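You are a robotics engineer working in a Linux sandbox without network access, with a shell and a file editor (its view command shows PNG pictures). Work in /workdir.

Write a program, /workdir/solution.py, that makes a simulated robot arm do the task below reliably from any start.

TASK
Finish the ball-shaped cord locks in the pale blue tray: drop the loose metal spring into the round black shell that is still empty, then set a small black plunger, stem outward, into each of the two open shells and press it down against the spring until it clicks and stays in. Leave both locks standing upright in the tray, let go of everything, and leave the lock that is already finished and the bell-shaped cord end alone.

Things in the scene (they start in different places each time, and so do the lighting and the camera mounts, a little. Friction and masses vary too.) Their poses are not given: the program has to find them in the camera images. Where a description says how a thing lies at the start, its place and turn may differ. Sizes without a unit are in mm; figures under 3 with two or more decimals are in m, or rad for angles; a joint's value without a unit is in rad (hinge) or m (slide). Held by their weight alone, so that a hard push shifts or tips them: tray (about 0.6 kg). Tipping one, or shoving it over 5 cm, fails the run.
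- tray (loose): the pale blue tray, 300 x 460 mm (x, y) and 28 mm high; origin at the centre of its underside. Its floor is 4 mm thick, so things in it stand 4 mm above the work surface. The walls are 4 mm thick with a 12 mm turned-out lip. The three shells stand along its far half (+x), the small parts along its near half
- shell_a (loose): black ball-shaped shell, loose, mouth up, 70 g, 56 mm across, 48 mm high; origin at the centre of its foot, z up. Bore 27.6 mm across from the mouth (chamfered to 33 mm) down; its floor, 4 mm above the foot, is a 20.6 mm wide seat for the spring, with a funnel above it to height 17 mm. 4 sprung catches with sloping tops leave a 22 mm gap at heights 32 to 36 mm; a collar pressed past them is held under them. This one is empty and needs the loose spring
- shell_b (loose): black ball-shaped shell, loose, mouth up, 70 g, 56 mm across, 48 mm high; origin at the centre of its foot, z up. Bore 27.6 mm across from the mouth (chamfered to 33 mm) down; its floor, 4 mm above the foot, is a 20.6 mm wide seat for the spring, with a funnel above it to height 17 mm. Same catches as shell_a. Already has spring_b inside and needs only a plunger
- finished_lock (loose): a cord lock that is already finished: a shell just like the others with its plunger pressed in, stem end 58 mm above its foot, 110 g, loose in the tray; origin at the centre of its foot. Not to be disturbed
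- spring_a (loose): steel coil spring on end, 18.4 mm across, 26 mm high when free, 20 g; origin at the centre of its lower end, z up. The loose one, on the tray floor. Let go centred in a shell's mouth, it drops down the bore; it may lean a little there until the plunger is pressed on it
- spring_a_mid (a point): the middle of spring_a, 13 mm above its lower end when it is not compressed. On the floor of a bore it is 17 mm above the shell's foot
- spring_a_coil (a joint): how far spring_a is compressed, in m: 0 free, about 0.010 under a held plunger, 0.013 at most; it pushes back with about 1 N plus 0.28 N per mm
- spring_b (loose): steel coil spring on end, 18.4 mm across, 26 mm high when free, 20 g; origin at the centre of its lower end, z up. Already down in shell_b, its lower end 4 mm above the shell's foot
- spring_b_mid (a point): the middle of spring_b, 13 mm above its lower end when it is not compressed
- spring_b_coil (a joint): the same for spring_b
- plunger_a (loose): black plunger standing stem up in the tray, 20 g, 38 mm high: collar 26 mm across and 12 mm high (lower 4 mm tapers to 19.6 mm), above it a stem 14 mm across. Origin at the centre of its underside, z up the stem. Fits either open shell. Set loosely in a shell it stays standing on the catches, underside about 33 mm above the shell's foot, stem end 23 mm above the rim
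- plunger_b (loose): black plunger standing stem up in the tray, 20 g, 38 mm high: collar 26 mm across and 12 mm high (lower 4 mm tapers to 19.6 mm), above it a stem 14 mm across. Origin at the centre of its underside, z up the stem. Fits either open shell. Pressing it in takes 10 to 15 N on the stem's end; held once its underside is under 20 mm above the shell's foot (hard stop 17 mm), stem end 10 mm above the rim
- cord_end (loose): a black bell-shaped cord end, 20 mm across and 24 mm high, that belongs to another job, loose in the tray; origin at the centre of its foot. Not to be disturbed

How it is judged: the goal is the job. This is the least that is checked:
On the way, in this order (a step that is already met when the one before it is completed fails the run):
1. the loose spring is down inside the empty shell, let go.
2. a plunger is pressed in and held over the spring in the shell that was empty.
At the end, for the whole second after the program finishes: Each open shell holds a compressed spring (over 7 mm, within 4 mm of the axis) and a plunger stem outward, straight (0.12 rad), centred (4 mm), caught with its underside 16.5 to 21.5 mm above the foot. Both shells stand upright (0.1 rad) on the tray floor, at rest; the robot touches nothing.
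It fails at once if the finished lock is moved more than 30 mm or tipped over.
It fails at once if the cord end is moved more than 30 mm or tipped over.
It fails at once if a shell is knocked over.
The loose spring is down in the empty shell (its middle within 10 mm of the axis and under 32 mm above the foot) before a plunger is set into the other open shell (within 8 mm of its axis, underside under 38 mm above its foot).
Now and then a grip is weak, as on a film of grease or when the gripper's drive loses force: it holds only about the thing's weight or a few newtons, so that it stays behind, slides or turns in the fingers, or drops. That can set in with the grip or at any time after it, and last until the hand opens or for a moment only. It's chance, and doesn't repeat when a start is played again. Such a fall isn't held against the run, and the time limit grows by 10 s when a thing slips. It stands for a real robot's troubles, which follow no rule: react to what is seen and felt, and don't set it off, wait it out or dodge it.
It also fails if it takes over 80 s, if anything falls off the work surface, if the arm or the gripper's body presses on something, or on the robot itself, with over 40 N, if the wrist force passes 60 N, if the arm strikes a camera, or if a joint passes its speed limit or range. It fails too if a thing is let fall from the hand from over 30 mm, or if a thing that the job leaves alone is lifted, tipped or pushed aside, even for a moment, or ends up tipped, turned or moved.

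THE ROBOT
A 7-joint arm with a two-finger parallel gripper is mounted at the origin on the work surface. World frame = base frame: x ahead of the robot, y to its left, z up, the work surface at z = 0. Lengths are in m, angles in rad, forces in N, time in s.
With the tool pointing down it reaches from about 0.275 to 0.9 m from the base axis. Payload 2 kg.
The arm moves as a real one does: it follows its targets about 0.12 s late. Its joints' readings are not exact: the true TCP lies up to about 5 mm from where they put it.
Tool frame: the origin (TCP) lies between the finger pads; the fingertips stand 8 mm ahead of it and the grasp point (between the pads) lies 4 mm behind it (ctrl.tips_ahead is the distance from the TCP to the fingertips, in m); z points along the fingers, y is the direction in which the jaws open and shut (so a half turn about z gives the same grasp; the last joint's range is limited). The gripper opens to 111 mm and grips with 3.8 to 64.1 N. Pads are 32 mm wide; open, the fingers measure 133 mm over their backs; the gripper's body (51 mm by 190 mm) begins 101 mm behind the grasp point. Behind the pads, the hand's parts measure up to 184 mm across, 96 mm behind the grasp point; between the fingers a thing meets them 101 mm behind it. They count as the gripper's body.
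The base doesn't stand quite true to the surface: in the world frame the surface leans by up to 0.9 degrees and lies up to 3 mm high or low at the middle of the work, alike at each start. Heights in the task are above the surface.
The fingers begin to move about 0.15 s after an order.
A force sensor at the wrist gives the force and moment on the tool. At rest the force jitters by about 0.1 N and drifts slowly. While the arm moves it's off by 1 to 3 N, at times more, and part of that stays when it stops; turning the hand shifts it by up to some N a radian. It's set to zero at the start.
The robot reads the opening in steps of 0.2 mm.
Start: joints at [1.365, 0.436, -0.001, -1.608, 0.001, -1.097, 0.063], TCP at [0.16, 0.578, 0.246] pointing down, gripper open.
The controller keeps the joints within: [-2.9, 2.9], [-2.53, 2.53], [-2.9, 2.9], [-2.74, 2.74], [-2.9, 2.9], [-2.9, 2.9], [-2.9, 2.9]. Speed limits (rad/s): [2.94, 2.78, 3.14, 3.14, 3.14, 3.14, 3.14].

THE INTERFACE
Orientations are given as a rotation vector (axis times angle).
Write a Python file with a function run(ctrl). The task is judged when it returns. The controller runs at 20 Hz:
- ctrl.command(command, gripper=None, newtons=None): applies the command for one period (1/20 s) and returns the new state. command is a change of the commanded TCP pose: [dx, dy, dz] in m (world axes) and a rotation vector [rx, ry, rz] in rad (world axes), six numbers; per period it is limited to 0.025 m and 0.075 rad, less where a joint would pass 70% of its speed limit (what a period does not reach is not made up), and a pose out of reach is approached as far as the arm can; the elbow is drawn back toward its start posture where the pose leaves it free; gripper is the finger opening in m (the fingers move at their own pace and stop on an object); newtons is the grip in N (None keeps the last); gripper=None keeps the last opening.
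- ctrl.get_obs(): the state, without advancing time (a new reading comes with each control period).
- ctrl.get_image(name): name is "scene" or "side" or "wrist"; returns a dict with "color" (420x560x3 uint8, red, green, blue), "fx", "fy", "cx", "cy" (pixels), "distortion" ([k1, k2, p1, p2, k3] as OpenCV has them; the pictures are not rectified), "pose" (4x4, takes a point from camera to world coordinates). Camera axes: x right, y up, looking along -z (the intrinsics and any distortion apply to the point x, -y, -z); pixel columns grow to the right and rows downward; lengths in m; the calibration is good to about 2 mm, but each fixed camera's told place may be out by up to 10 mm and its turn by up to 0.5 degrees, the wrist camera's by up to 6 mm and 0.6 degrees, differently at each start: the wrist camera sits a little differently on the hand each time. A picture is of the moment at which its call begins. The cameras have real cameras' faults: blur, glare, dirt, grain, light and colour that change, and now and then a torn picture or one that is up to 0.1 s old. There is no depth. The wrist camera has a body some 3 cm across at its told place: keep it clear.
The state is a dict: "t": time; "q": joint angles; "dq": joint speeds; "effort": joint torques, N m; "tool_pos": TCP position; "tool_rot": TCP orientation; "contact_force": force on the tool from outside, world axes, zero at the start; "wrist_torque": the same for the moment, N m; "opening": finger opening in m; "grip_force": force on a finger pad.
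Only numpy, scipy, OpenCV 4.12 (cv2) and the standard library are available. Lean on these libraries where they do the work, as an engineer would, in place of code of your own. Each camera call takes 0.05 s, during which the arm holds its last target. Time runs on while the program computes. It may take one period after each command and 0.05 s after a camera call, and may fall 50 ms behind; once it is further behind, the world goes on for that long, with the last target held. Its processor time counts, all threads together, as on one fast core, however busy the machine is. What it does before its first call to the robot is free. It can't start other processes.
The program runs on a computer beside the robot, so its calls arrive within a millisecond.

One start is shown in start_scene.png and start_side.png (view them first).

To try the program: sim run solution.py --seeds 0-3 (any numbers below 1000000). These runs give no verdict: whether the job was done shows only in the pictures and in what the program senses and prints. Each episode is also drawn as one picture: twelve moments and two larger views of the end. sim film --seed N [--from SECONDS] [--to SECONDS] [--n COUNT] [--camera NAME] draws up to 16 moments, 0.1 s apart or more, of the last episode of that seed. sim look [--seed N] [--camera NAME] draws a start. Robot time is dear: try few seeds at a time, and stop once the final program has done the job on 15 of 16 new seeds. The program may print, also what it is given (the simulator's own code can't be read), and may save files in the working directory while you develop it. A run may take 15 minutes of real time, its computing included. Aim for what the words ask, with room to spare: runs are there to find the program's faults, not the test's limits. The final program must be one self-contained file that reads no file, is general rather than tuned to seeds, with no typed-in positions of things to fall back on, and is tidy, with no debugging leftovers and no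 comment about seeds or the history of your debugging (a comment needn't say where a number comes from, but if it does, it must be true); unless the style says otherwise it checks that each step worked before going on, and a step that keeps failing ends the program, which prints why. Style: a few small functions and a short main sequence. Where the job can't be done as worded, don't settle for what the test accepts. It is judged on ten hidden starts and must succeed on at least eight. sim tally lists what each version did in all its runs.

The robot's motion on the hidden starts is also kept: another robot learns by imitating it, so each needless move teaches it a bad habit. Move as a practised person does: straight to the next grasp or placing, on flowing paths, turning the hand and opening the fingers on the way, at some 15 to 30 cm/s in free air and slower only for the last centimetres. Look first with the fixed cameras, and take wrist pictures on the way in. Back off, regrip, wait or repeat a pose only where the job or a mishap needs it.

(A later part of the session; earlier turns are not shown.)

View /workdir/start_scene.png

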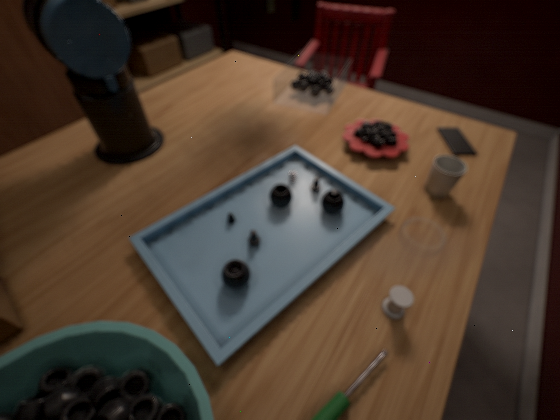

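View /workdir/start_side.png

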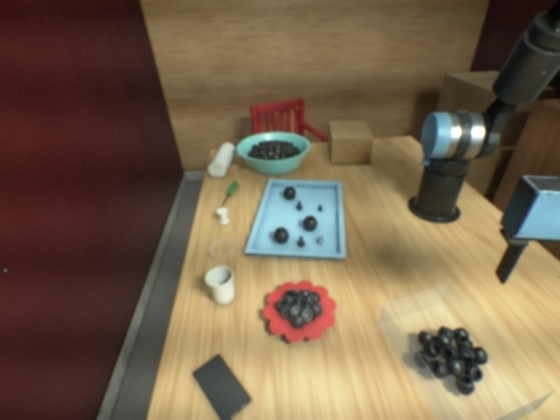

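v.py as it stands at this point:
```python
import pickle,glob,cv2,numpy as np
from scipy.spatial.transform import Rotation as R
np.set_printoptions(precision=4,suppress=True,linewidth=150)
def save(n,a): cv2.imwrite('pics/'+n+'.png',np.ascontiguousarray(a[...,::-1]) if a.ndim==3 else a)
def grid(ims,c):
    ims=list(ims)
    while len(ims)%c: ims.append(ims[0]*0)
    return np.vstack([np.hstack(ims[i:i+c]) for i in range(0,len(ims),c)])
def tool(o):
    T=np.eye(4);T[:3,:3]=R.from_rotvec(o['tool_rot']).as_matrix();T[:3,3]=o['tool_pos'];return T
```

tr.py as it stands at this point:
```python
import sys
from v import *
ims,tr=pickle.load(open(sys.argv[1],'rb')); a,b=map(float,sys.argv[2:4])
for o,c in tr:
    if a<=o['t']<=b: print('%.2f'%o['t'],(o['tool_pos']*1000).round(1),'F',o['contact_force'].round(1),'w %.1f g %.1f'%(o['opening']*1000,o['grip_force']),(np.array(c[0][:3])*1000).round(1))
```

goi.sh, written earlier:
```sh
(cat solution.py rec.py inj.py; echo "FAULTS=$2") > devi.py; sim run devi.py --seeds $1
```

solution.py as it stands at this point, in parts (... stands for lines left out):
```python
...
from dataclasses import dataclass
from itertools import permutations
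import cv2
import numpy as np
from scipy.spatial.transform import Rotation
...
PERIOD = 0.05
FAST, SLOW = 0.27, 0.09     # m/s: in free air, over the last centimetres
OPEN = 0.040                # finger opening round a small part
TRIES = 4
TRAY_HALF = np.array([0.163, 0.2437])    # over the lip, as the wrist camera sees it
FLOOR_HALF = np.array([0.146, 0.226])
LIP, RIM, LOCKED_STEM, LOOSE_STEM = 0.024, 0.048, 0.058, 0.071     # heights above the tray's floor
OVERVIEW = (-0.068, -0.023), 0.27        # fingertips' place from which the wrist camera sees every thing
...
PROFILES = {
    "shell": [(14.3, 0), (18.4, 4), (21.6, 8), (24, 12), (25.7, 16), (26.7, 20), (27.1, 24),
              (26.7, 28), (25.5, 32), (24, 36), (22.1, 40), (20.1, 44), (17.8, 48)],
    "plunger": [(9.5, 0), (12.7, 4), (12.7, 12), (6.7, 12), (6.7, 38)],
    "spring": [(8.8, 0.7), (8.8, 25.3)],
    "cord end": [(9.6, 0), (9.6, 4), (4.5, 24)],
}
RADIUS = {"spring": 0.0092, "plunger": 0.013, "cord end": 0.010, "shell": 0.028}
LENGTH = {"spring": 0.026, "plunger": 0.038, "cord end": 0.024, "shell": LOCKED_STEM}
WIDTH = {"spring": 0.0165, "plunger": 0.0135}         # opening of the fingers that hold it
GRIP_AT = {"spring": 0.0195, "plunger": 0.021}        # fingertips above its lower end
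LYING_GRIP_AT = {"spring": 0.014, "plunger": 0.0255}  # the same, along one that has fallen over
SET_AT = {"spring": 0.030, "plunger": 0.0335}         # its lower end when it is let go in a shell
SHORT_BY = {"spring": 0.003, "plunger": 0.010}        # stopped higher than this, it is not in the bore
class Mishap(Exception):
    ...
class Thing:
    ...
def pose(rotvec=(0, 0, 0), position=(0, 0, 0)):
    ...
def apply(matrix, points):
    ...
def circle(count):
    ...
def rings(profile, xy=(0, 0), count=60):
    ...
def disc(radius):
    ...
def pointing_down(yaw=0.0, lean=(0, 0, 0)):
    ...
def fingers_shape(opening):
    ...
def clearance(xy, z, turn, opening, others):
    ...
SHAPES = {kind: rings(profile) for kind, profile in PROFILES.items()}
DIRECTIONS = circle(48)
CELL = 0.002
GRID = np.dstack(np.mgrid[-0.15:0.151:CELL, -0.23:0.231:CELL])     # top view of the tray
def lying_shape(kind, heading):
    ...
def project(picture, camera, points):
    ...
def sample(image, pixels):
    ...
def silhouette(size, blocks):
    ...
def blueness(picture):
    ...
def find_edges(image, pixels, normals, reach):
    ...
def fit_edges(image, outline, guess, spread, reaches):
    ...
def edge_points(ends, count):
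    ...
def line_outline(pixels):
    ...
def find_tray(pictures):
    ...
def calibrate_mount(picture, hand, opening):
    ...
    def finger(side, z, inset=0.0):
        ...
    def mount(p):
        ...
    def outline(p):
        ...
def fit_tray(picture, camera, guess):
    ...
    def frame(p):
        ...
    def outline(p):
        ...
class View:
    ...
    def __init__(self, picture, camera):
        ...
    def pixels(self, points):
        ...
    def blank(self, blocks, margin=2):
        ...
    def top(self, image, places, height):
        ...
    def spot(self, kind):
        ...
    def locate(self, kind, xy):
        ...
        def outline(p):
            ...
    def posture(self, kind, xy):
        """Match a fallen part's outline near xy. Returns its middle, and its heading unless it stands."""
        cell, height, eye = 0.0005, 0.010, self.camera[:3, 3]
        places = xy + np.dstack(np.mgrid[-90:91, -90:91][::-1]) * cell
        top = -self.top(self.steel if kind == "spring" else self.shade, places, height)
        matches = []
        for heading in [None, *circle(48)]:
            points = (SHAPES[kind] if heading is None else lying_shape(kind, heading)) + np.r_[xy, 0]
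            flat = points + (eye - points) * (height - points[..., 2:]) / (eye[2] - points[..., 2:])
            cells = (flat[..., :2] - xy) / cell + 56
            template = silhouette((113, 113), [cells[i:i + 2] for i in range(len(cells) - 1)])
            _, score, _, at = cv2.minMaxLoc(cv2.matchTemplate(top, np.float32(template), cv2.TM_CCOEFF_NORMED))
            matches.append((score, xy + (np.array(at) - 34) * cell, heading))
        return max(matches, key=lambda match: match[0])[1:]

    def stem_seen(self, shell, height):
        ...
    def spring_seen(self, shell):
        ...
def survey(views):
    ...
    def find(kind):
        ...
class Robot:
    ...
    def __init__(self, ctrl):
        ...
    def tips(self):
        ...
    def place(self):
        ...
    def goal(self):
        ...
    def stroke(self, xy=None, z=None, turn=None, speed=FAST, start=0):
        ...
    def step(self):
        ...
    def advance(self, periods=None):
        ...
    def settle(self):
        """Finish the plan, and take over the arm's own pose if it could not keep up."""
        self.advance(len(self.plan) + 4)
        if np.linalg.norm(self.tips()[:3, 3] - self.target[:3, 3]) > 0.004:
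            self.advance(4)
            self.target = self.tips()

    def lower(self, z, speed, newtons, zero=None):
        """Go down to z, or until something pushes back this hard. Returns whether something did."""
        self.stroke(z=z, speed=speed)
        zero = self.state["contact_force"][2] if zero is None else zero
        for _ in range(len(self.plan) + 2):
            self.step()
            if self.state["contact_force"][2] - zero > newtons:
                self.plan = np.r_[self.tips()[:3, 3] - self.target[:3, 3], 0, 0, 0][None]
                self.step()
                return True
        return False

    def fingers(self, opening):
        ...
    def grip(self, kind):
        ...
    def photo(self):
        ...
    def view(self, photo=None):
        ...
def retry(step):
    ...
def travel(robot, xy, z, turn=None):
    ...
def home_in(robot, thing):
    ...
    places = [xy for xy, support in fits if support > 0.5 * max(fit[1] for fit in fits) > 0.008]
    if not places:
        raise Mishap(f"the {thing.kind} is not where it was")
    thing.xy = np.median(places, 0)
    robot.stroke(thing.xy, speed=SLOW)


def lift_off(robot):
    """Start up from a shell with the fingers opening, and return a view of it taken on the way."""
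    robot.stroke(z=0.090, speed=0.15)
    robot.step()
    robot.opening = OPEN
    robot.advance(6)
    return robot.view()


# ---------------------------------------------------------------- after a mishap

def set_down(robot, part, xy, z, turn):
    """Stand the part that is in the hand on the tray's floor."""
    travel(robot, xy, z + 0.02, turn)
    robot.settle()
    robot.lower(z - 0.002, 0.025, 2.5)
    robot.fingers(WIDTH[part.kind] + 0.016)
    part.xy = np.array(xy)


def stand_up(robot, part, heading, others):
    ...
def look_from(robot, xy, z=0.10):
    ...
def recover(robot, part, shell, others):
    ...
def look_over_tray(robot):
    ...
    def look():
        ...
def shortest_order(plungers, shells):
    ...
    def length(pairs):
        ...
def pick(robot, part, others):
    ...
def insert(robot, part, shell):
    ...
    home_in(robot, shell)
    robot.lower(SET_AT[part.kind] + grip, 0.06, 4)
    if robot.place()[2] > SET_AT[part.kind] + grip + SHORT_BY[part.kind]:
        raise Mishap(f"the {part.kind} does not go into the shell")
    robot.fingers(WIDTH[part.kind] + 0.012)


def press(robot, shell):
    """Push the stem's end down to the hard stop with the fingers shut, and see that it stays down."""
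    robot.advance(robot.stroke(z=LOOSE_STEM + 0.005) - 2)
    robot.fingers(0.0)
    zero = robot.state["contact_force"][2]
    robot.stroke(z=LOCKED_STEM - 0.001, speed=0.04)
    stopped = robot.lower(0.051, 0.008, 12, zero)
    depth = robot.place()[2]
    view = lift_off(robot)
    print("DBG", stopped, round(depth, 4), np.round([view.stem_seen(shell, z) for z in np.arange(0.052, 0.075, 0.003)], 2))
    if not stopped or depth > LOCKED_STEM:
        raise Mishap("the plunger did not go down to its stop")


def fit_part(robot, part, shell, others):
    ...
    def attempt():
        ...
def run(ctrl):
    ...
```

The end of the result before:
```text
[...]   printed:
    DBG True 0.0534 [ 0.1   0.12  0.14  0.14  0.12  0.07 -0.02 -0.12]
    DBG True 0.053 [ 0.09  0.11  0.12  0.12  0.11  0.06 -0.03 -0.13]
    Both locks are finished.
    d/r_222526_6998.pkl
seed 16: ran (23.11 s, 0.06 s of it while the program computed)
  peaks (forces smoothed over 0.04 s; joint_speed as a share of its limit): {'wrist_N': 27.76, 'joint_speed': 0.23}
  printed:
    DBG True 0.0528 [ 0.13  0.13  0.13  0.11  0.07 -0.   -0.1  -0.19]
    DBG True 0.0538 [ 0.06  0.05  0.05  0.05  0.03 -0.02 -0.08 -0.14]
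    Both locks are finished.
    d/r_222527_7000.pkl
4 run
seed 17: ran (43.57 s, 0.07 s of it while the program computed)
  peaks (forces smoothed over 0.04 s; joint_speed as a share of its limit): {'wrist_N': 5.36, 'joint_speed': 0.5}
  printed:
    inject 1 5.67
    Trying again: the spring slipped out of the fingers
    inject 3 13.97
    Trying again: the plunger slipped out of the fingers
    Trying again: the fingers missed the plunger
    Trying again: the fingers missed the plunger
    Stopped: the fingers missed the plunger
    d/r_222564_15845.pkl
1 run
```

```bash
cd /workdir; cat > sh.py <<'E'
import sys
from v import *
ims,tr=pickle.load(open(sys.argv[1],'rb')); a,b=map(float,sys.argv[2:4]); o=[]
for i in ims:
    if a<=i['obs']['t']<=b and i['name']=='wrist':
        c=(255*(i['color']/255)**.7).astype(np.uint8); cv2.putText(c,'%.2f'%i['obs']['t'],(5,20),0,.7,(255,255,0),2); o.append(c)
save('a',grid(o[:12],3))
E
python3 sh.py d/r_222564_15845.pkl 14 44; sim film --seed 17 --from 15 --to 24 --n 12 --camera wrist; python3 -c "
from v import *
o=[]
for f in ['222527_6995','222528_6996','222526_6998','222527_7000']:
  ims,tr=pickle.load(open('d/r_%s.pkl'%f,'rb'))
  for k in (11,18,25): o.append(cv2.resize((255*(ims[k]['color'][165:305,255:395]/255)**.5).astype(np.uint8),None,fx=2,fy=2,interpolation=cv2.INTER_CUBIC))
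save('b',grid(o,6))"
```

View /workdir/pics/a.png

View /workdir/pics/b.png

```text
picture: /workdir/pics/part_0_17.png
```

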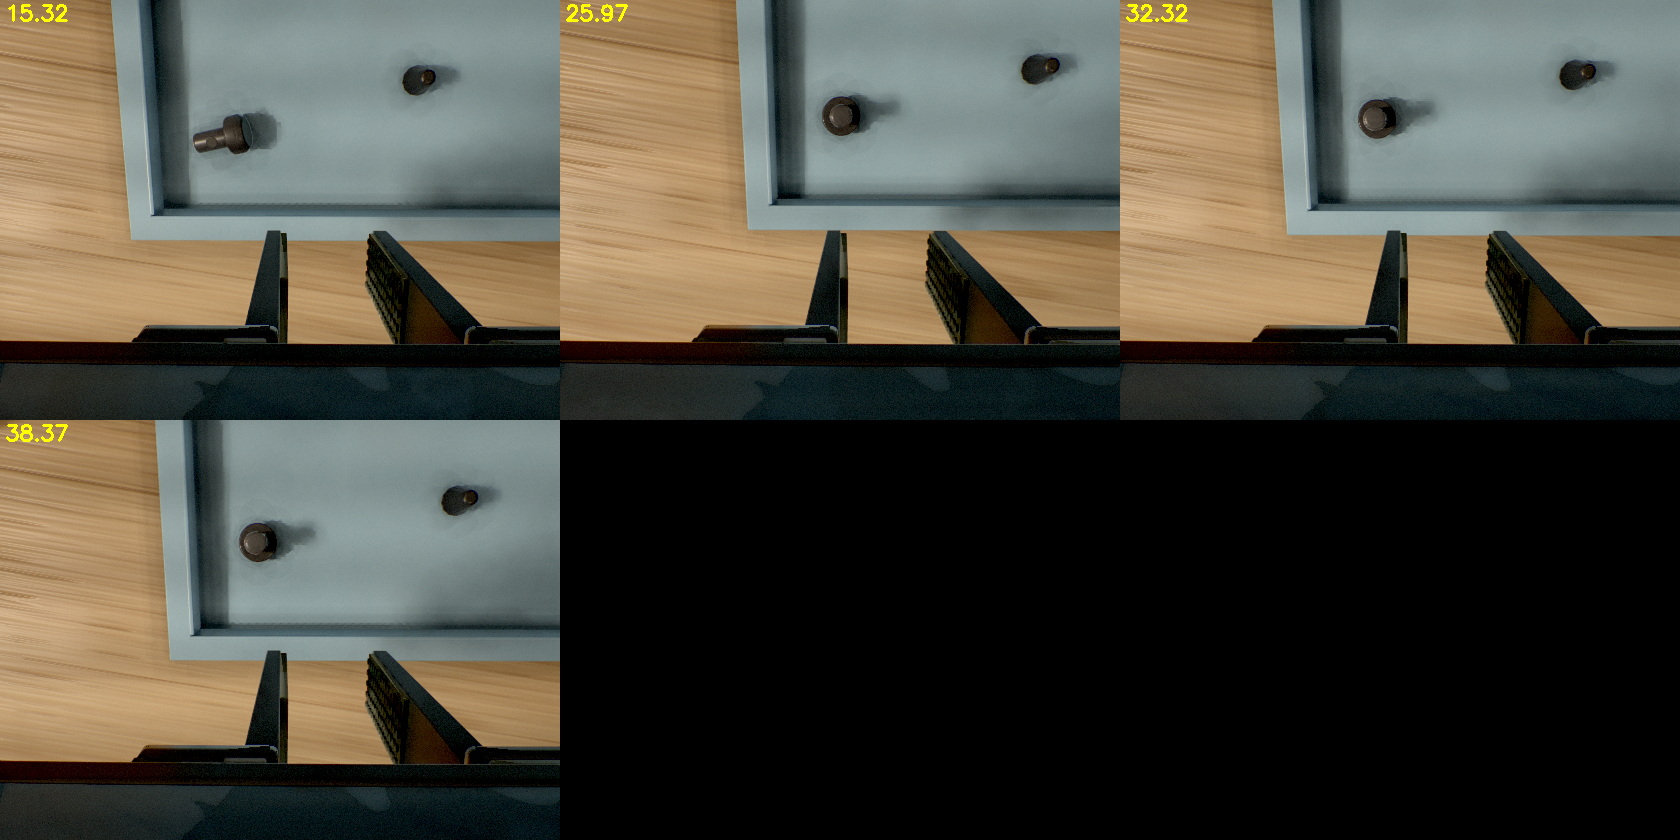

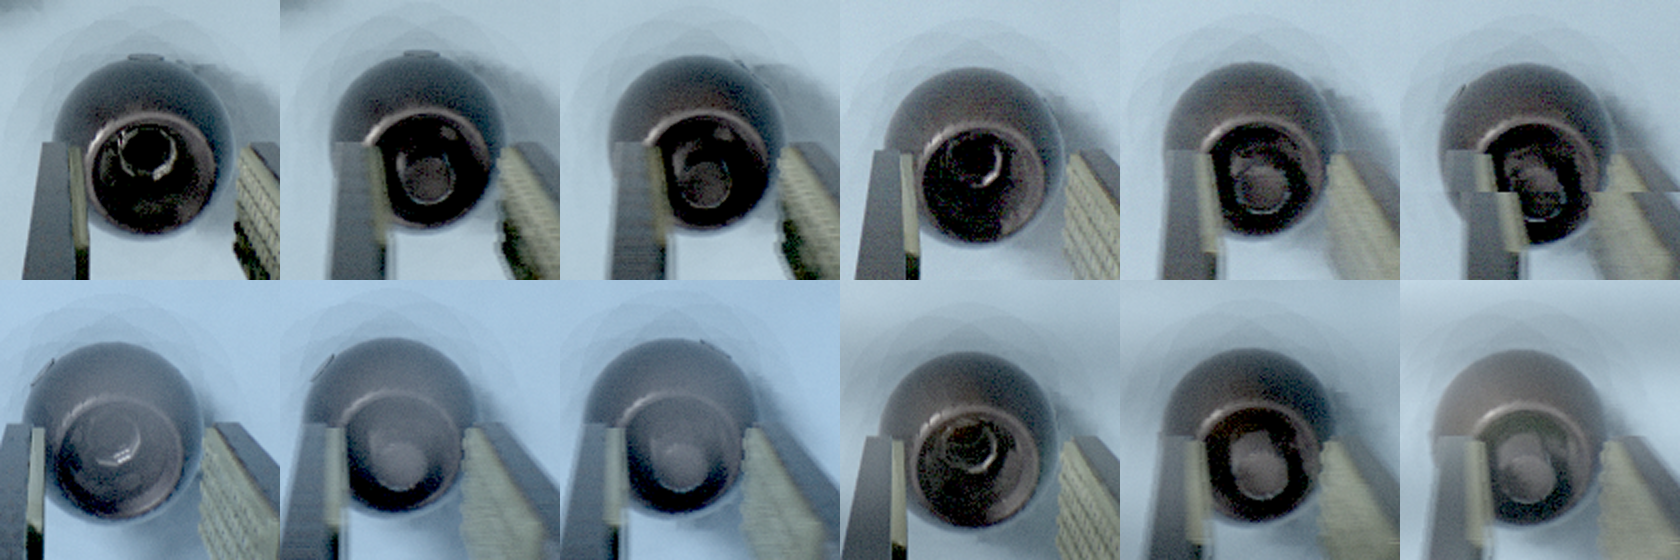

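```bash
cd /workdir; cat > pv.py <<'E'
import sys
from v import *
import solution as S
class C: tips_ahead=.008
def load(f):
    ims,tr=pickle.load(open(f,'rb'))
    ph=lambda k:(ims[k],tool(ims[k]['obs']),ims[k]['obs']['opening'])
    r=S.Robot.__new__(S.Robot); r.ctrl=C; r.held=None; r.mount=S.calibrate_mount(*ph(0)); r.tray=S.fit_tray(ims[4],ph(4)[1]@r.mount,S.find_tray(ims[1:3]))
    return ims,ph,r,S.survey([r.view(ph(3)),r.view(ph(4))])
if __name__=='__main__':
  ims,ph,r,(la,sh,s,pl)=load('d/r_222564_15845.pkl')
  for k,i in enumerate(ims):
    if i['obs']['t']>15:
        v=r.view(ph(k)); v.blank([S.SHAPES[o.kind]+np.r_[o.xy,0] for o in la+sh],5); f=v.spot('plunger'); print(f,v.camera[:3,3],v.posture('plunger',f),v.locate('plunger',f))
E
python3 pv.py; python3 tr.py d/r_222564_15845.pkl 15 26 | awk 'NR%3==0'
```

View /workdir/pics/part_0_17.png

```text
[-0.092  0.17 ] [-0.082   0.1393  0.2932] (array([-0.094,  0.178]), array([-0.2588,  0.9659])) (array([-0.092 ,  0.1707]), np.float64(0.06447558538255904))
[-0.088  0.182] [-0.09    0.1798  0.2935] (array([-0.087,  0.172]), array([ 0.1305, -0.9914])) (array([-0.0881,  0.1816]), np.float64(0.1404548206689943))
[-0.086  0.182] [-0.0861  0.1651  0.2937] (array([-0.084 ,  0.1735]), array([ 0.2588, -0.9659])) (array([-0.0861,  0.1831]), np.float64(0.15310420213434403))
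[-0.084  0.184] [-0.0822  0.1669  0.2936] (array([-0.0835,  0.1745]), array([ 0.1305, -0.9914])) (array([-0.0845,  0.1843]), np.float64(0.15299798511015686))
15.12 [430.6  81.  115.3] F [-0.8 -0.2  0.8] w 40.0 g 0.0 [0. 0. 0.]
15.27 [430.6  81.2 114.7] F [0.4 0.3 0.3] w 40.0 g 0.0 [0. 0. 0.]
15.47 [430.5  80.9 113.8] F [ 0.4 -0.1  0.2] w 40.0 g 0.0 [ 0.3  0.6 -0.2]
15.62 [433.9  81.8 113.9] F [ 0.6 -0.6  0. ] w 40.0 g 0.0 [ 1.3  2.5 -0.8]
15.77 [437.2  87.  112.6] F [ 0.6 -0.4  0.9] w 40.0 g 0.0 [ 1.3  2.6 -0.8]
15.92 [440.1  97.  110.3] F [0.5 0.1 0.2] w 40.0 g 0.0 [ 1.4  2.6 -0.9]
16.07 [443.1 105.9 107.3] F [ 0.3 -0.4 -0.4] w 40.0 g 0.0 [ 1.4  2.6 -0.9]
16.22 [446.6 113.9 104.3] F [ 0.7 -0.5  0.3] w 40.0 g 0.0 [ 1.4  2.7 -0.9]
16.37 [451.2 122.6 101.4] F [ 0.2 -0.7  0.4] w 40.0 g 0.0 [ 1.5  2.7 -0.9]
16.52 [455.6 130.6  98.5] F [ 0.1 -0.5 -0.1] w 40.0 g 0.0 [ 1.5  2.7 -0.9]
16.67 [460.1 138.5  95.6] F [-0.2 -0.   1. ] w 40.0 g 0.0 [ 1.5  2.7 -0.9]
16.82 [464.8 146.4  92.7] F [-0.2  0.2  0.6] w 40.0 g 0.0 [ 1.5  2.7 -0.9]
16.97 [469.5 154.4  89.8] F [0.1 0.4 0.8] w 40.0 g 0.0 [ 1.2  2.  -0.7]
17.12 [473.9 160.7  85.6] F [ 0.6  0.8 -0.1] w 40.0 g 0.0 [ 0.1  0.1 -3.5]
17.27 [474.4 161.4  78.1] F [ 0.4 -0.1  0.8] w 40.0 g 0.0 [-0. -0. -4.]
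17.42 [473.7 161.2  66.7] F [ 0.1 -0.2  0.4] w 40.0 g 0.0 [-0. -0. -4.]
17.57 [473.8 160.6  55.7] F [-0.2  0.3  0.3] w 40.0 g 0.0 [-0.  -0.  -0.6]
17.72 [473.4 159.3  51.1] F [-0.1  0.4  0.1] w 40.0 g 0.0 [0. 0. 0.]
17.87 [473.6 159.8  51.6] F [-0.1 -0.2  0.6] w 40.0 g 0.0 [-0. -0. -1.]
18.02 [473.8 160.7  49.5] F [ 0.3 -0.3  0.7] w 40.0 g 0.0 [-0. -0. -2.]
18.17 [473.7 160.7  43.6] F [ 0.6 -0.5  0.2] w 40.0 g 0.0 [-0. -0. -2.]
18.32 [473.6 160.3  37.5] F [ 0.5 -0.4  0.4] w 40.0 g 0.0 [-0. -0. -2.]
18.47 [473.6 160.1  31.4] F [ 0.4 -0.3  0.6] w 40.0 g 0.0 [-0. -0. -2.]
18.62 [473.5 160.   25.8] F [ 0.3 -0.   0.2] w 40.0 g 0.0 [-0.  -0.  -0.3]
18.77 [473.3 159.3  23.5] F [-0.1 -0.1  0.6] w 40.0 g 0.0 [0. 0. 0.]
18.92 [473.7 159.9  23.9] F [0.1 0.2 0.5] w 33.6 g 0.0 [0. 0. 0.]
19.07 [474.  159.5  25.3] F [ 0.4 -0.3  5.3] w 13.1 g 22.9 [0. 0. 0.]
19.22 [473.8 159.6  25.6] F [ 0.5 -0.6  0.7] w 13.1 g 21.5 [0.  0.  6.2]
19.37 [472.4 159.2  39.8] F [-0.2 -0.5 -1.4] w 13.1 g 21.1 [ 0.   0.  12.5]
19.52 [473.  159.9  76.2] F [ 0.6 -0.5  0.3] w 13.1 g 21.1 [0.  0.  9.7]
19.67 [473.6 161.9 106. ] F [0.5 0.6 1.7] w 13.1 g 21.1 [ 0.2 -0.3  0.9]
19.82 [473.3 162.4 111.4] F [-0.2  0.5 -0.4] w 13.1 g 21.1 [ 0.3 -0.4  0.2]
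19.97 [474.1 159.9 113.1] F [-0.5 -0.2 -0.7] w 13.1 g 21.1 [ 0.3 -0.4  0.2]
20.12 [475.5 158.1 114.8] F [ 0.2 -0.  -0.8] w 13.1 g 21.1 [ 0.3 -0.5  0.1]
20.27 [476.6 156.8 115.5] F [ 0.4 -0.   0.7] w 13.1 g 21.1 [ 0.3 -0.5  0.1]
20.42 [477.5 154.9 115.8] F [ 0.3 -1.1  0.2] w 13.1 g 21.1 [ 0.4 -0.5  0. ]
20.57 [478.5 152.5 115.9] F [ 0.3 -0.2  0.2] w 13.1 g 21.1 [ 0.3 -0.5 -0.1]
20.72 [480.  150.4 116.3] F [-0.  -0.3  0.3] w 13.1 g 21.1 [ 0.3 -0.5 -0.1]
20.87 [481.5 148.6 116.3] F [ 0.1 -0.6 -0.1] w 13.1 g 21.1 [ 0.3 -0.4 -0.2]
21.02 [482.4 147.1 115.4] F [-0.2 -0.3  0.4] w 13.1 g 21.1 [ 0.3 -0.4 -0.2]
21.17 [483.4 145.9 114.3] F [ 0.5 -0.9 -0.4] w 13.1 g 21.1 [ 0.2 -0.3 -0.2]
21.32 [484.6 143.  110.4] F [ 0.3 -1.5 -0.1] w 13.1 g 21.2 [ 0.  -0.  -3.6]
21.47 [484.3 144.  102. ] F [-0.1 -0.   0.2] w 13.1 g 21.2 [-0.  -0.  -4.2]
21.62 [484.8 147.6  91.3] F [0.3 0.5 0.1] w 13.1 g 21.2 [-0.  -0.  -4.2]
21.77 [484.2 148.7  77.9] F [-0.4 -0.1 -0.2] w 13.1 g 21.2 [-0.  -0.  -4.2]
21.92 [484.1 147.6  64.5] F [ 0.3  0.4 -0.3] w 13.1 g 21.2 [-0.  -0.  -2.1]
22.07 [483.6 146.8  56.8] F [ 0.2  0.2 -0.5] w 13.1 g 21.2 [0. 0. 0.]
22.22 [484.  146.5  56.8] F [ 0.  -0.   0.1] w 13.1 g 21.2 [-0.  -0.  -0.2]
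22.37 [484.5 146.4  56.8] F [-0.  -0.1 -0. ] w 13.1 g 21.2 [-0.  -0.  -1.2]
22.52 [485.  146.3  54.3] F [ 0.1 -0.2  0.5] w 13.1 g 21.2 [-0.  -0.  -1.2]
22.67 [484.5 146.3  49.8] F [ 0.1  0.2 -0.1] w 13.1 g 21.2 [-0.  -0.  -1.2]
22.82 [484.2 146.4  45.8] F [ 0.1 -0.   0.2] w 13.1 g 21.2 [-0.  -0.  -1.2]
22.97 [484.3 146.3  42.2] F [ 0.2 -0.4  0. ] w 13.1 g 21.2 [-0.  -0.  -1.2]
23.12 [484.3 146.3  38.5] F [ 0.1 -0.1  0. ] w 13.1 g 21.2 [-0.  -0.  -1.1]
23.27 [484.2 146.3  35.5] F [ 0.5 -0.1 -0.1] w 13.1 g 21.2 [0. 0. 0.]
23.42 [484.1 146.4  35. ] F [0.5 0.1 0. ] w 13.1 g 21.2 [0. 0. 0.]
23.57 [484.1 146.4  35. ] F [ 0.4 -0.   0.3] w 26.1 g 0.0 [0. 0. 0.]
23.72 [484.  146.4  34.9] F [0.4 0.1 0.2] w 29.3 g 0.0 [0.  0.  0.7]
23.87 [483.8 146.4  37.9] F [ 0.2 -0.4 -1.4] w 35.0 g 0.0 [ 0.   0.  10.1]
24.02 [483.1 146.6  63.2] F [0.9 0.5 0.2] w 39.8 g 0.0 [-0.1 -0.   6.6]
24.17 [484.8 144.7  88. ] F [ 0.5 -0.4  0.7] w 40.0 g 0.0 [-1.6 -0.7  0.7]
24.32 [480.1 142.1  89.9] F [ 0.6 -1.4 -0.9] w 40.0 g 0.0 [-2.1 -0.9  0.9]
24.47 [472.7 141.3  91.8] F [ 0.3 -0.7 -0.6] w 40.0 g 0.0 [-2.2 -0.9  0.9]
24.62 [466.4 139.5  95.3] F [ 0.6 -0.4  0.7] w 40.0 g 0.0 [-2.2 -0.8  0.9]
24.77 [459.8 137.8  98.1] F [ 1.1 -0.3  0.8] w 40.0 g 0.0 [-2.2 -0.8  0.9]
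24.92 [453.  135.1 100.8] F [0.4 0.3 0.9] w 40.0 g 0.0 [-2.3 -0.9  0.9]
25.07 [446.2 132.5 103.4] F [0.9 1.1 0.2] w 40.0 g 0.0 [-2.3 -0.9  0.9]
25.22 [439.4 129.9 106.1] F [0.7 0.2 0.5] w 40.0 g 0.0 [-2.3 -0.9  0.9]
25.37 [432.4 127.2 108.7] F [ 0.3 -0.4  0.4] w 40.0 g 0.0 [-2.3 -0.9  0.8]
25.52 [425.5 124.4 111.2] F [1.  0.2 0.4] w 40.0 g 0.0 [-2.2 -0.9  0.8]
25.67 [418.3 122.5 113.9] F [-0.1  0.4  0.8] w 40.0 g 0.0 [-0.5 -0.2  0.2]
25.82 [415.8 122.6 115.5] F [-0.2  0.4 -0. ] w 40.0 g 0.0 [0. 0. 0.]
25.97 [416.8 120.  114.3] F [0.4 0.  0.2] w 40.0 g 0.0 [0. 0. 0.]
```

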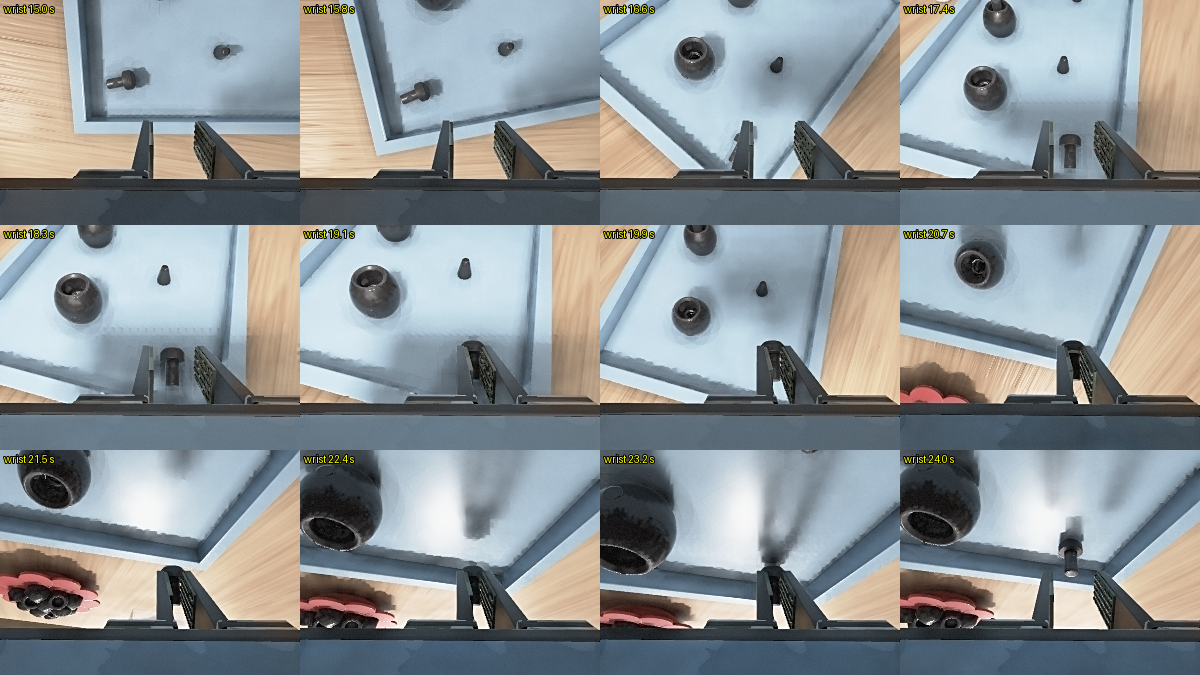

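```bash
cd /workdir; python3 - <<'E'
s=open('solution.py').read()
def rep(a,b):
    global s
    assert s.count(a)==1,a
    s=s.replace(a,b)
rep('''        cell, height, eye = 0.0005, 0.010, self.camera[:3, 3]
''','''        def edges(image):
            return cv2.Laplacian(cv2.GaussianBlur(np.float32(image), (0, 0), 2.5), -1)

        cell, height, eye = 0.0005, 0.010, self.camera[:3, 3]
''')
rep("top = -self.top(self.steel if kind == \"spring\" else self.shade, places, height)","top = edges(-self.top(self.steel if kind == \"spring\" else self.shade, places, height))")
rep("template = silhouette((113, 113), [cells[i:i + 2] for i in range(len(cells) - 1)])","template = edges(silhouette((113, 113), [cells[i:i + 2] for i in range(len(cells) - 1)]))")
rep("cv2.matchTemplate(top, np.float32(template), cv2.TM_CCOEFF_NORMED)","cv2.matchTemplate(top, template / np.linalg.norm(template), cv2.TM_CCORR)")
rep("        return max(matches, key=lambda match: match[0])[1:]","        print('DBG posture', kind, round(matches[0][0], 3), round(max(m[0] for m in matches[1:]), 3))\n        return max(matches, key=lambda match: match[0])[1:]")
rep('''    def lower(self, z, speed, newtons, zero=None):
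        """Go down to z, or until something pushes back this hard. Returns whether something did."""
        self.stroke(z=z, speed=speed)
        zero = self.state["contact_force"][2] if zero is None else zero
''','''    def lower(self, z, speed, newtons, creep=0.0):
        """Go down to z, creeping at the end, or until something pushes back this hard. Returns whether it did."""
        end = self.stroke(z=z + creep, speed=speed)
        if creep:
            self.stroke(z=z, speed=0.012, start=end - 3)
        zero = self.state["contact_force"][2]
''')
i=s.index("def press("); j=s.index("def run(")
s=s[:i]+'''def check_spring(robot, shell):
    """Lift off with the fingers opening, and look down the bore on the way up."""
    robot.opening = OPEN
    robot.stroke(z=0.085, speed=0.15)
    robot.advance(6)
    seen = robot.view().spring_seen(shell)
    print("DBG spring", round(seen, 3))
    if seen < 0.02:
        raise Mishap("the spring does not show in the shell")


def press(robot):
    """Push the stem's end down with the fingers shut until the hard stop, below the catches, is felt."""
    robot.advance(robot.stroke(z=LOOSE_STEM + 0.005) - 4)
    robot.fingers(0.0)
    stopped = robot.lower(RIM + 0.002, 0.04, 17, creep=0.006)
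    depth = robot.place()[2]
    print("DBG", stopped, round(depth, 4))
    robot.stroke(z=0.085, speed=0.15)
    robot.advance(2)
    if not stopped or depth > LOCKED_STEM - 0.001:
        raise Mishap("the plunger did not go down to its stop")


def fit_part(robot, part, shell, others):
    """Put a part into a shell and check it, starting over from where it is if that goes wrong."""
    for attempt in range(TRIES):
        try:
            if attempt == 0 or not recover(robot, part, shell, others):
                pick(robot, part, others)
                insert(robot, part, shell)
                if part.kind == "spring":
                    check_spring(robot, shell)
            if part.kind == "plunger":
                press(robot)
            return
        except Mishap as mishap:
            print(f"Mishap: {mishap}")
    raise Mishap(f"the {part.kind} is not in its shell after {TRIES} tries")


'''+s[j:]
i=s.index("def lift_off("); j=s.index("# ---------------------------------------------------------------- after")
s=s[:i]+s[j:]
rep("robot.lower(z - 0.002, 0.025, 2.5)","robot.lower(z - 0.004, 0.04, 2.5, creep=0.006)")
open('solution.py','w').write(s)
E
python3 pv.py; python3 -c "
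from pv import *
for f in sorted(glob.glob('d/r_*'))[:4]:
  ims,ph,r,(la,sh,s,pl)=load(f)
  for k in (4,7): r.view(ph(k)).posture('spring',s.xy)
  for p in pl: r.view(ph(4)).posture('plunger',p.xy)
"
```

```text
DBG posture plunger 0.266 0.488
[-0.092  0.17 ] [-0.082   0.1393  0.2932] (array([-0.0945,  0.1815]), array([-0.2588,  0.9659])) (array([-0.092 ,  0.1707]), np.float64(0.06447558538255904))
DBG posture plunger 0.376 0.236
[-0.088  0.182] [-0.09    0.1798  0.2935] (array([-0.088,  0.181]), None) (array([-0.0881,  0.1816]), np.float64(0.1404548206689943))
DBG posture plunger 0.424 0.215
[-0.086  0.182] [-0.0861  0.1651  0.2937] (array([-0.086 ,  0.1825]), None) (array([-0.0861,  0.1831]), np.float64(0.15310420213434403))
DBG posture plunger 0.422 0.218
[-0.084  0.184] [-0.0822  0.1669  0.2936] (array([-0.0845,  0.184 ]), None) (array([-0.0845,  0.1843]), np.float64(0.15299798511015686))
DBG posture spring 0.303 0.226
DBG posture spring 0.288 0.176
DBG posture plunger 0.316 0.204
DBG posture plunger 0.342 0.209
DBG posture spring 0.341 0.224
DBG posture spring 0.495 0.31
DBG posture plunger 0.29 0.198
DBG posture plunger 0.319 0.243
DBG posture spring 0.29 0.201
DBG posture spring 0.401 0.231
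DBG posture plunger 0.258 0.17
DBG posture plunger 0.228 0.137
DBG posture spring 0.244 0.142
DBG posture spring 0.41 0.262
DBG posture plunger 0.302 0.18
DBG posture plunger 0.319 0.223
```

```bash
cd /workdir; mv d/r_* old/; sh goi.sh 18-19 '[(1,9)]' | grep -v drawn;  sh goi.sh 20-21 '[(2,11)]' | grep -v drawn
```

```text
seed 18: ran (27.22 s, 0.12 s of it while the program computed)
  peaks (forces smoothed over 0.04 s; joint_speed as a share of its limit): {'wrist_N': 21.79, 'joint_speed': 0.21}
  printed:
    inject 1 5.97
    Mishap: the spring slipped out of the fingers
    DBG posture spring 0.308 0.217
    DBG spring 0.046
    DBG True 0.0533
    DBG True 0.054
    Both locks are finished.
    d/r_222656_18440.pkl
seed 19: ran (27.22 s, 0.12 s of it while the program computed)
  peaks (forces smoothed over 0.04 s; joint_speed as a share of its limit): {'wrist_N': 20.8, 'joint_speed': 0.22}
  printed:
    inject 1 5.82
    Mishap: the spring slipped out of the fingers
    DBG posture spring 0.441 0.259
    DBG spring 0.084
    DBG True 0.0522
    DBG True 0.0544
    Both locks are finished.
    d/r_222656_18441.pkl
2 run
seed 20: ran (17.07 s, 0.12 s of it while the program computed)
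  peaks (forces smoothed over 0.04 s; joint_speed as a share of its limit): {'wrist_N': 3.11, 'joint_speed': 0.22}
  printed:
    DBG spring 0.028
    inject 2 10.88
    Mishap: the plunger slipped out of the fingers
    DBG posture plunger 0.105 0.197
    Mishap: the plunger lies where the fingers cannot get round it
    DBG posture plunger 0.204 0.511
    Mishap: the plunger lies where the fingers cannot get round it
    DBG posture plunger 0.253 0.456
    Mishap: the plunger lies where the fingers cannot get round it
    Stopped: the plunger is not in its shell after 4 tries
    d/r_222677_22870.pkl
seed 21: ran (44.33 s, 0.07 s of it while the program computed)
  peaks (forces smoothed over 0.04 s; joint_speed as a share of its limit): {'wrist_N': 21.37, 'joint_speed': 0.58}
  printed:
    DBG spring 0.035
    inject 2 10.38
    Mishap: the plunger slipped out of the fingers
    DBG posture plunger 0.228 0.244
    Mishap: the fingers missed the plunger
    DBG posture plunger 0.233 0.266
    DBG posture plunger 0.412 0.265
    DBG True 0.0547
    DBG True 0.0534
    Both locks are finished.
    d/r_222699_22871.pkl
2 run
```

```bash
cd /workdir; python3 sh.py d/r_222677_22870.pkl 11 44; cp pics/a.png pics/b.png; python3 sh.py d/r_222699_22871.pkl 10.5 32
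```

View /workdir/pics/b.png

View /workdir/pics/a.png

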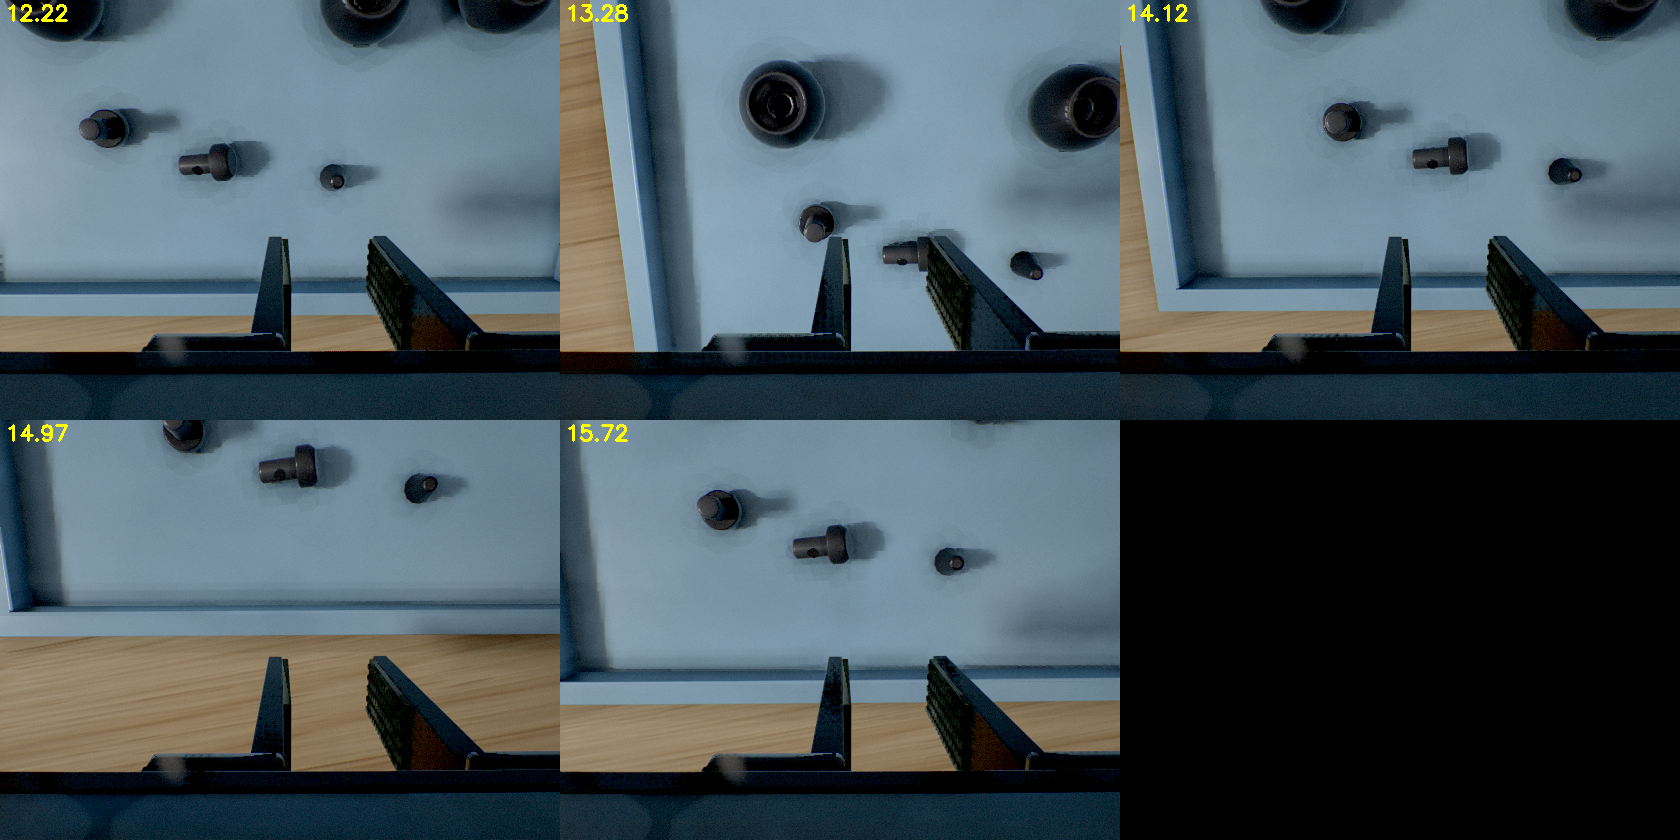

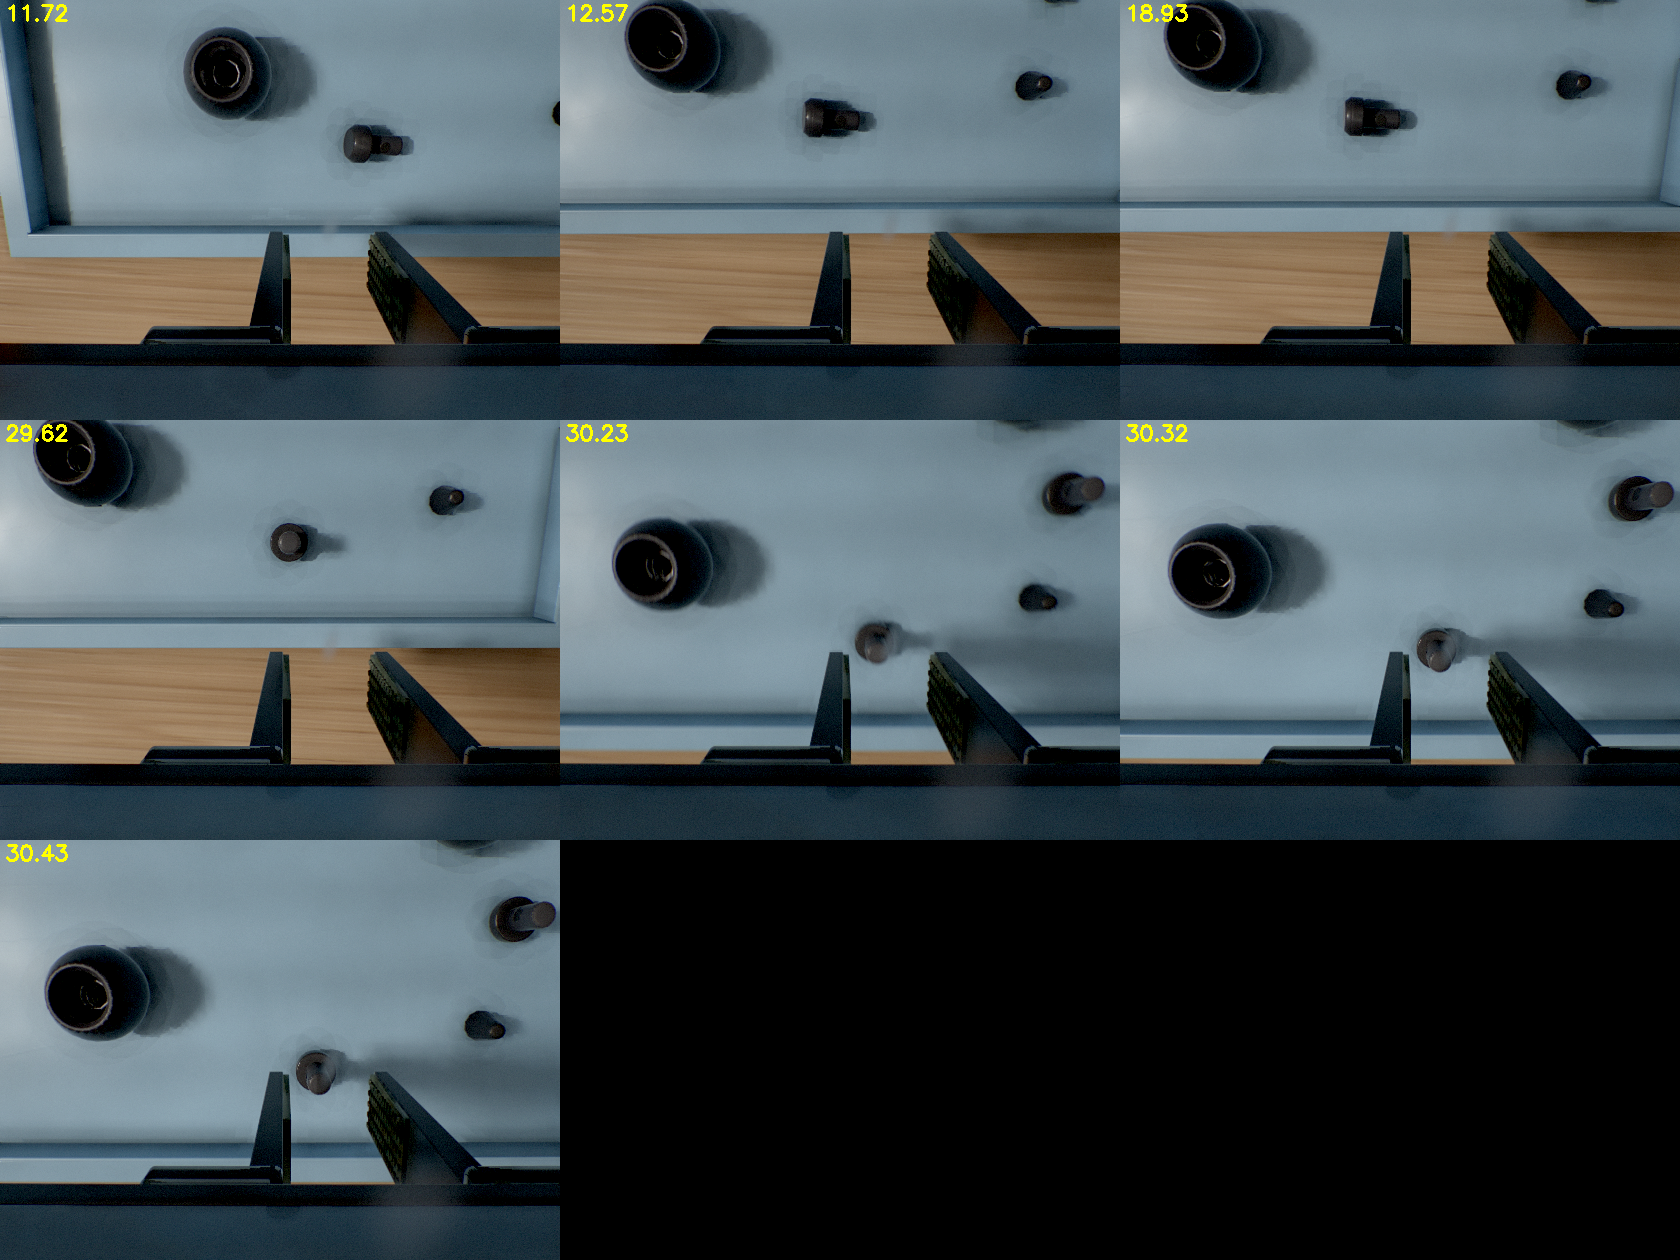

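```bash
cd /workdir; cat > p2.py <<'E'
from pv import *
o=[]
for f,t0,t1 in(('d/r_222677_22870.pkl',11,16),('d/r_222699_22871.pkl',10.5,30),('old/r_222564_15845.pkl',15,27)):
  ims,ph,r,(la,sh,s,pl)=load(f); part=S.shortest_order(pl,sh)[0][0]; oth=[t for t in la+sh+pl if t is not part]
  for k,i in enumerate(ims):
    if t0<i['obs']['t']<t1:
        v=r.view(ph(k)); v.blank([S.SHAPES[o.kind]+np.r_[o.xy,0] for o in oth],5); x=v.spot('plunger')
        a=np.dstack([np.clip(np.nan_to_num(v.shade,nan=1.2)*200,0,255).astype(np.uint8)]*3)
        if x is not None:
          xy,h=v.posture('plunger',x)
          P=(S.SHAPES['plunger'] if h is None else S.lying_shape('plunger',h))+np.r_[xy,0]
          u=v.pixels(P); m=S.silhouette((420,560),[u[i:i+2] for i in range(4)])
          cv2.drawContours(a,cv2.findContours(m,0,1)[0],-1,(255,0,0),1); cv2.circle(a,tuple(v.pixels(np.r_[x,.01]).astype(int)),2,(0,255,0),-1)
        o.append(a[:320])
save('a',grid(o,3))
E
python3 p2.py
```

View /workdir/pics/a.png

```text
DBG posture plunger 0.196 0.274
DBG posture plunger 0.219 0.324
DBG posture plunger 0.204 0.511
DBG posture plunger 0.21 0.442
DBG posture plunger 0.253 0.455
DBG posture plunger 0.282 0.346
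DBG posture plunger 0.228 0.244
DBG posture plunger 0.233 0.266
DBG posture plunger 0.412 0.265
DBG posture plunger 0.266 0.488
DBG posture plunger 0.376 0.236
```

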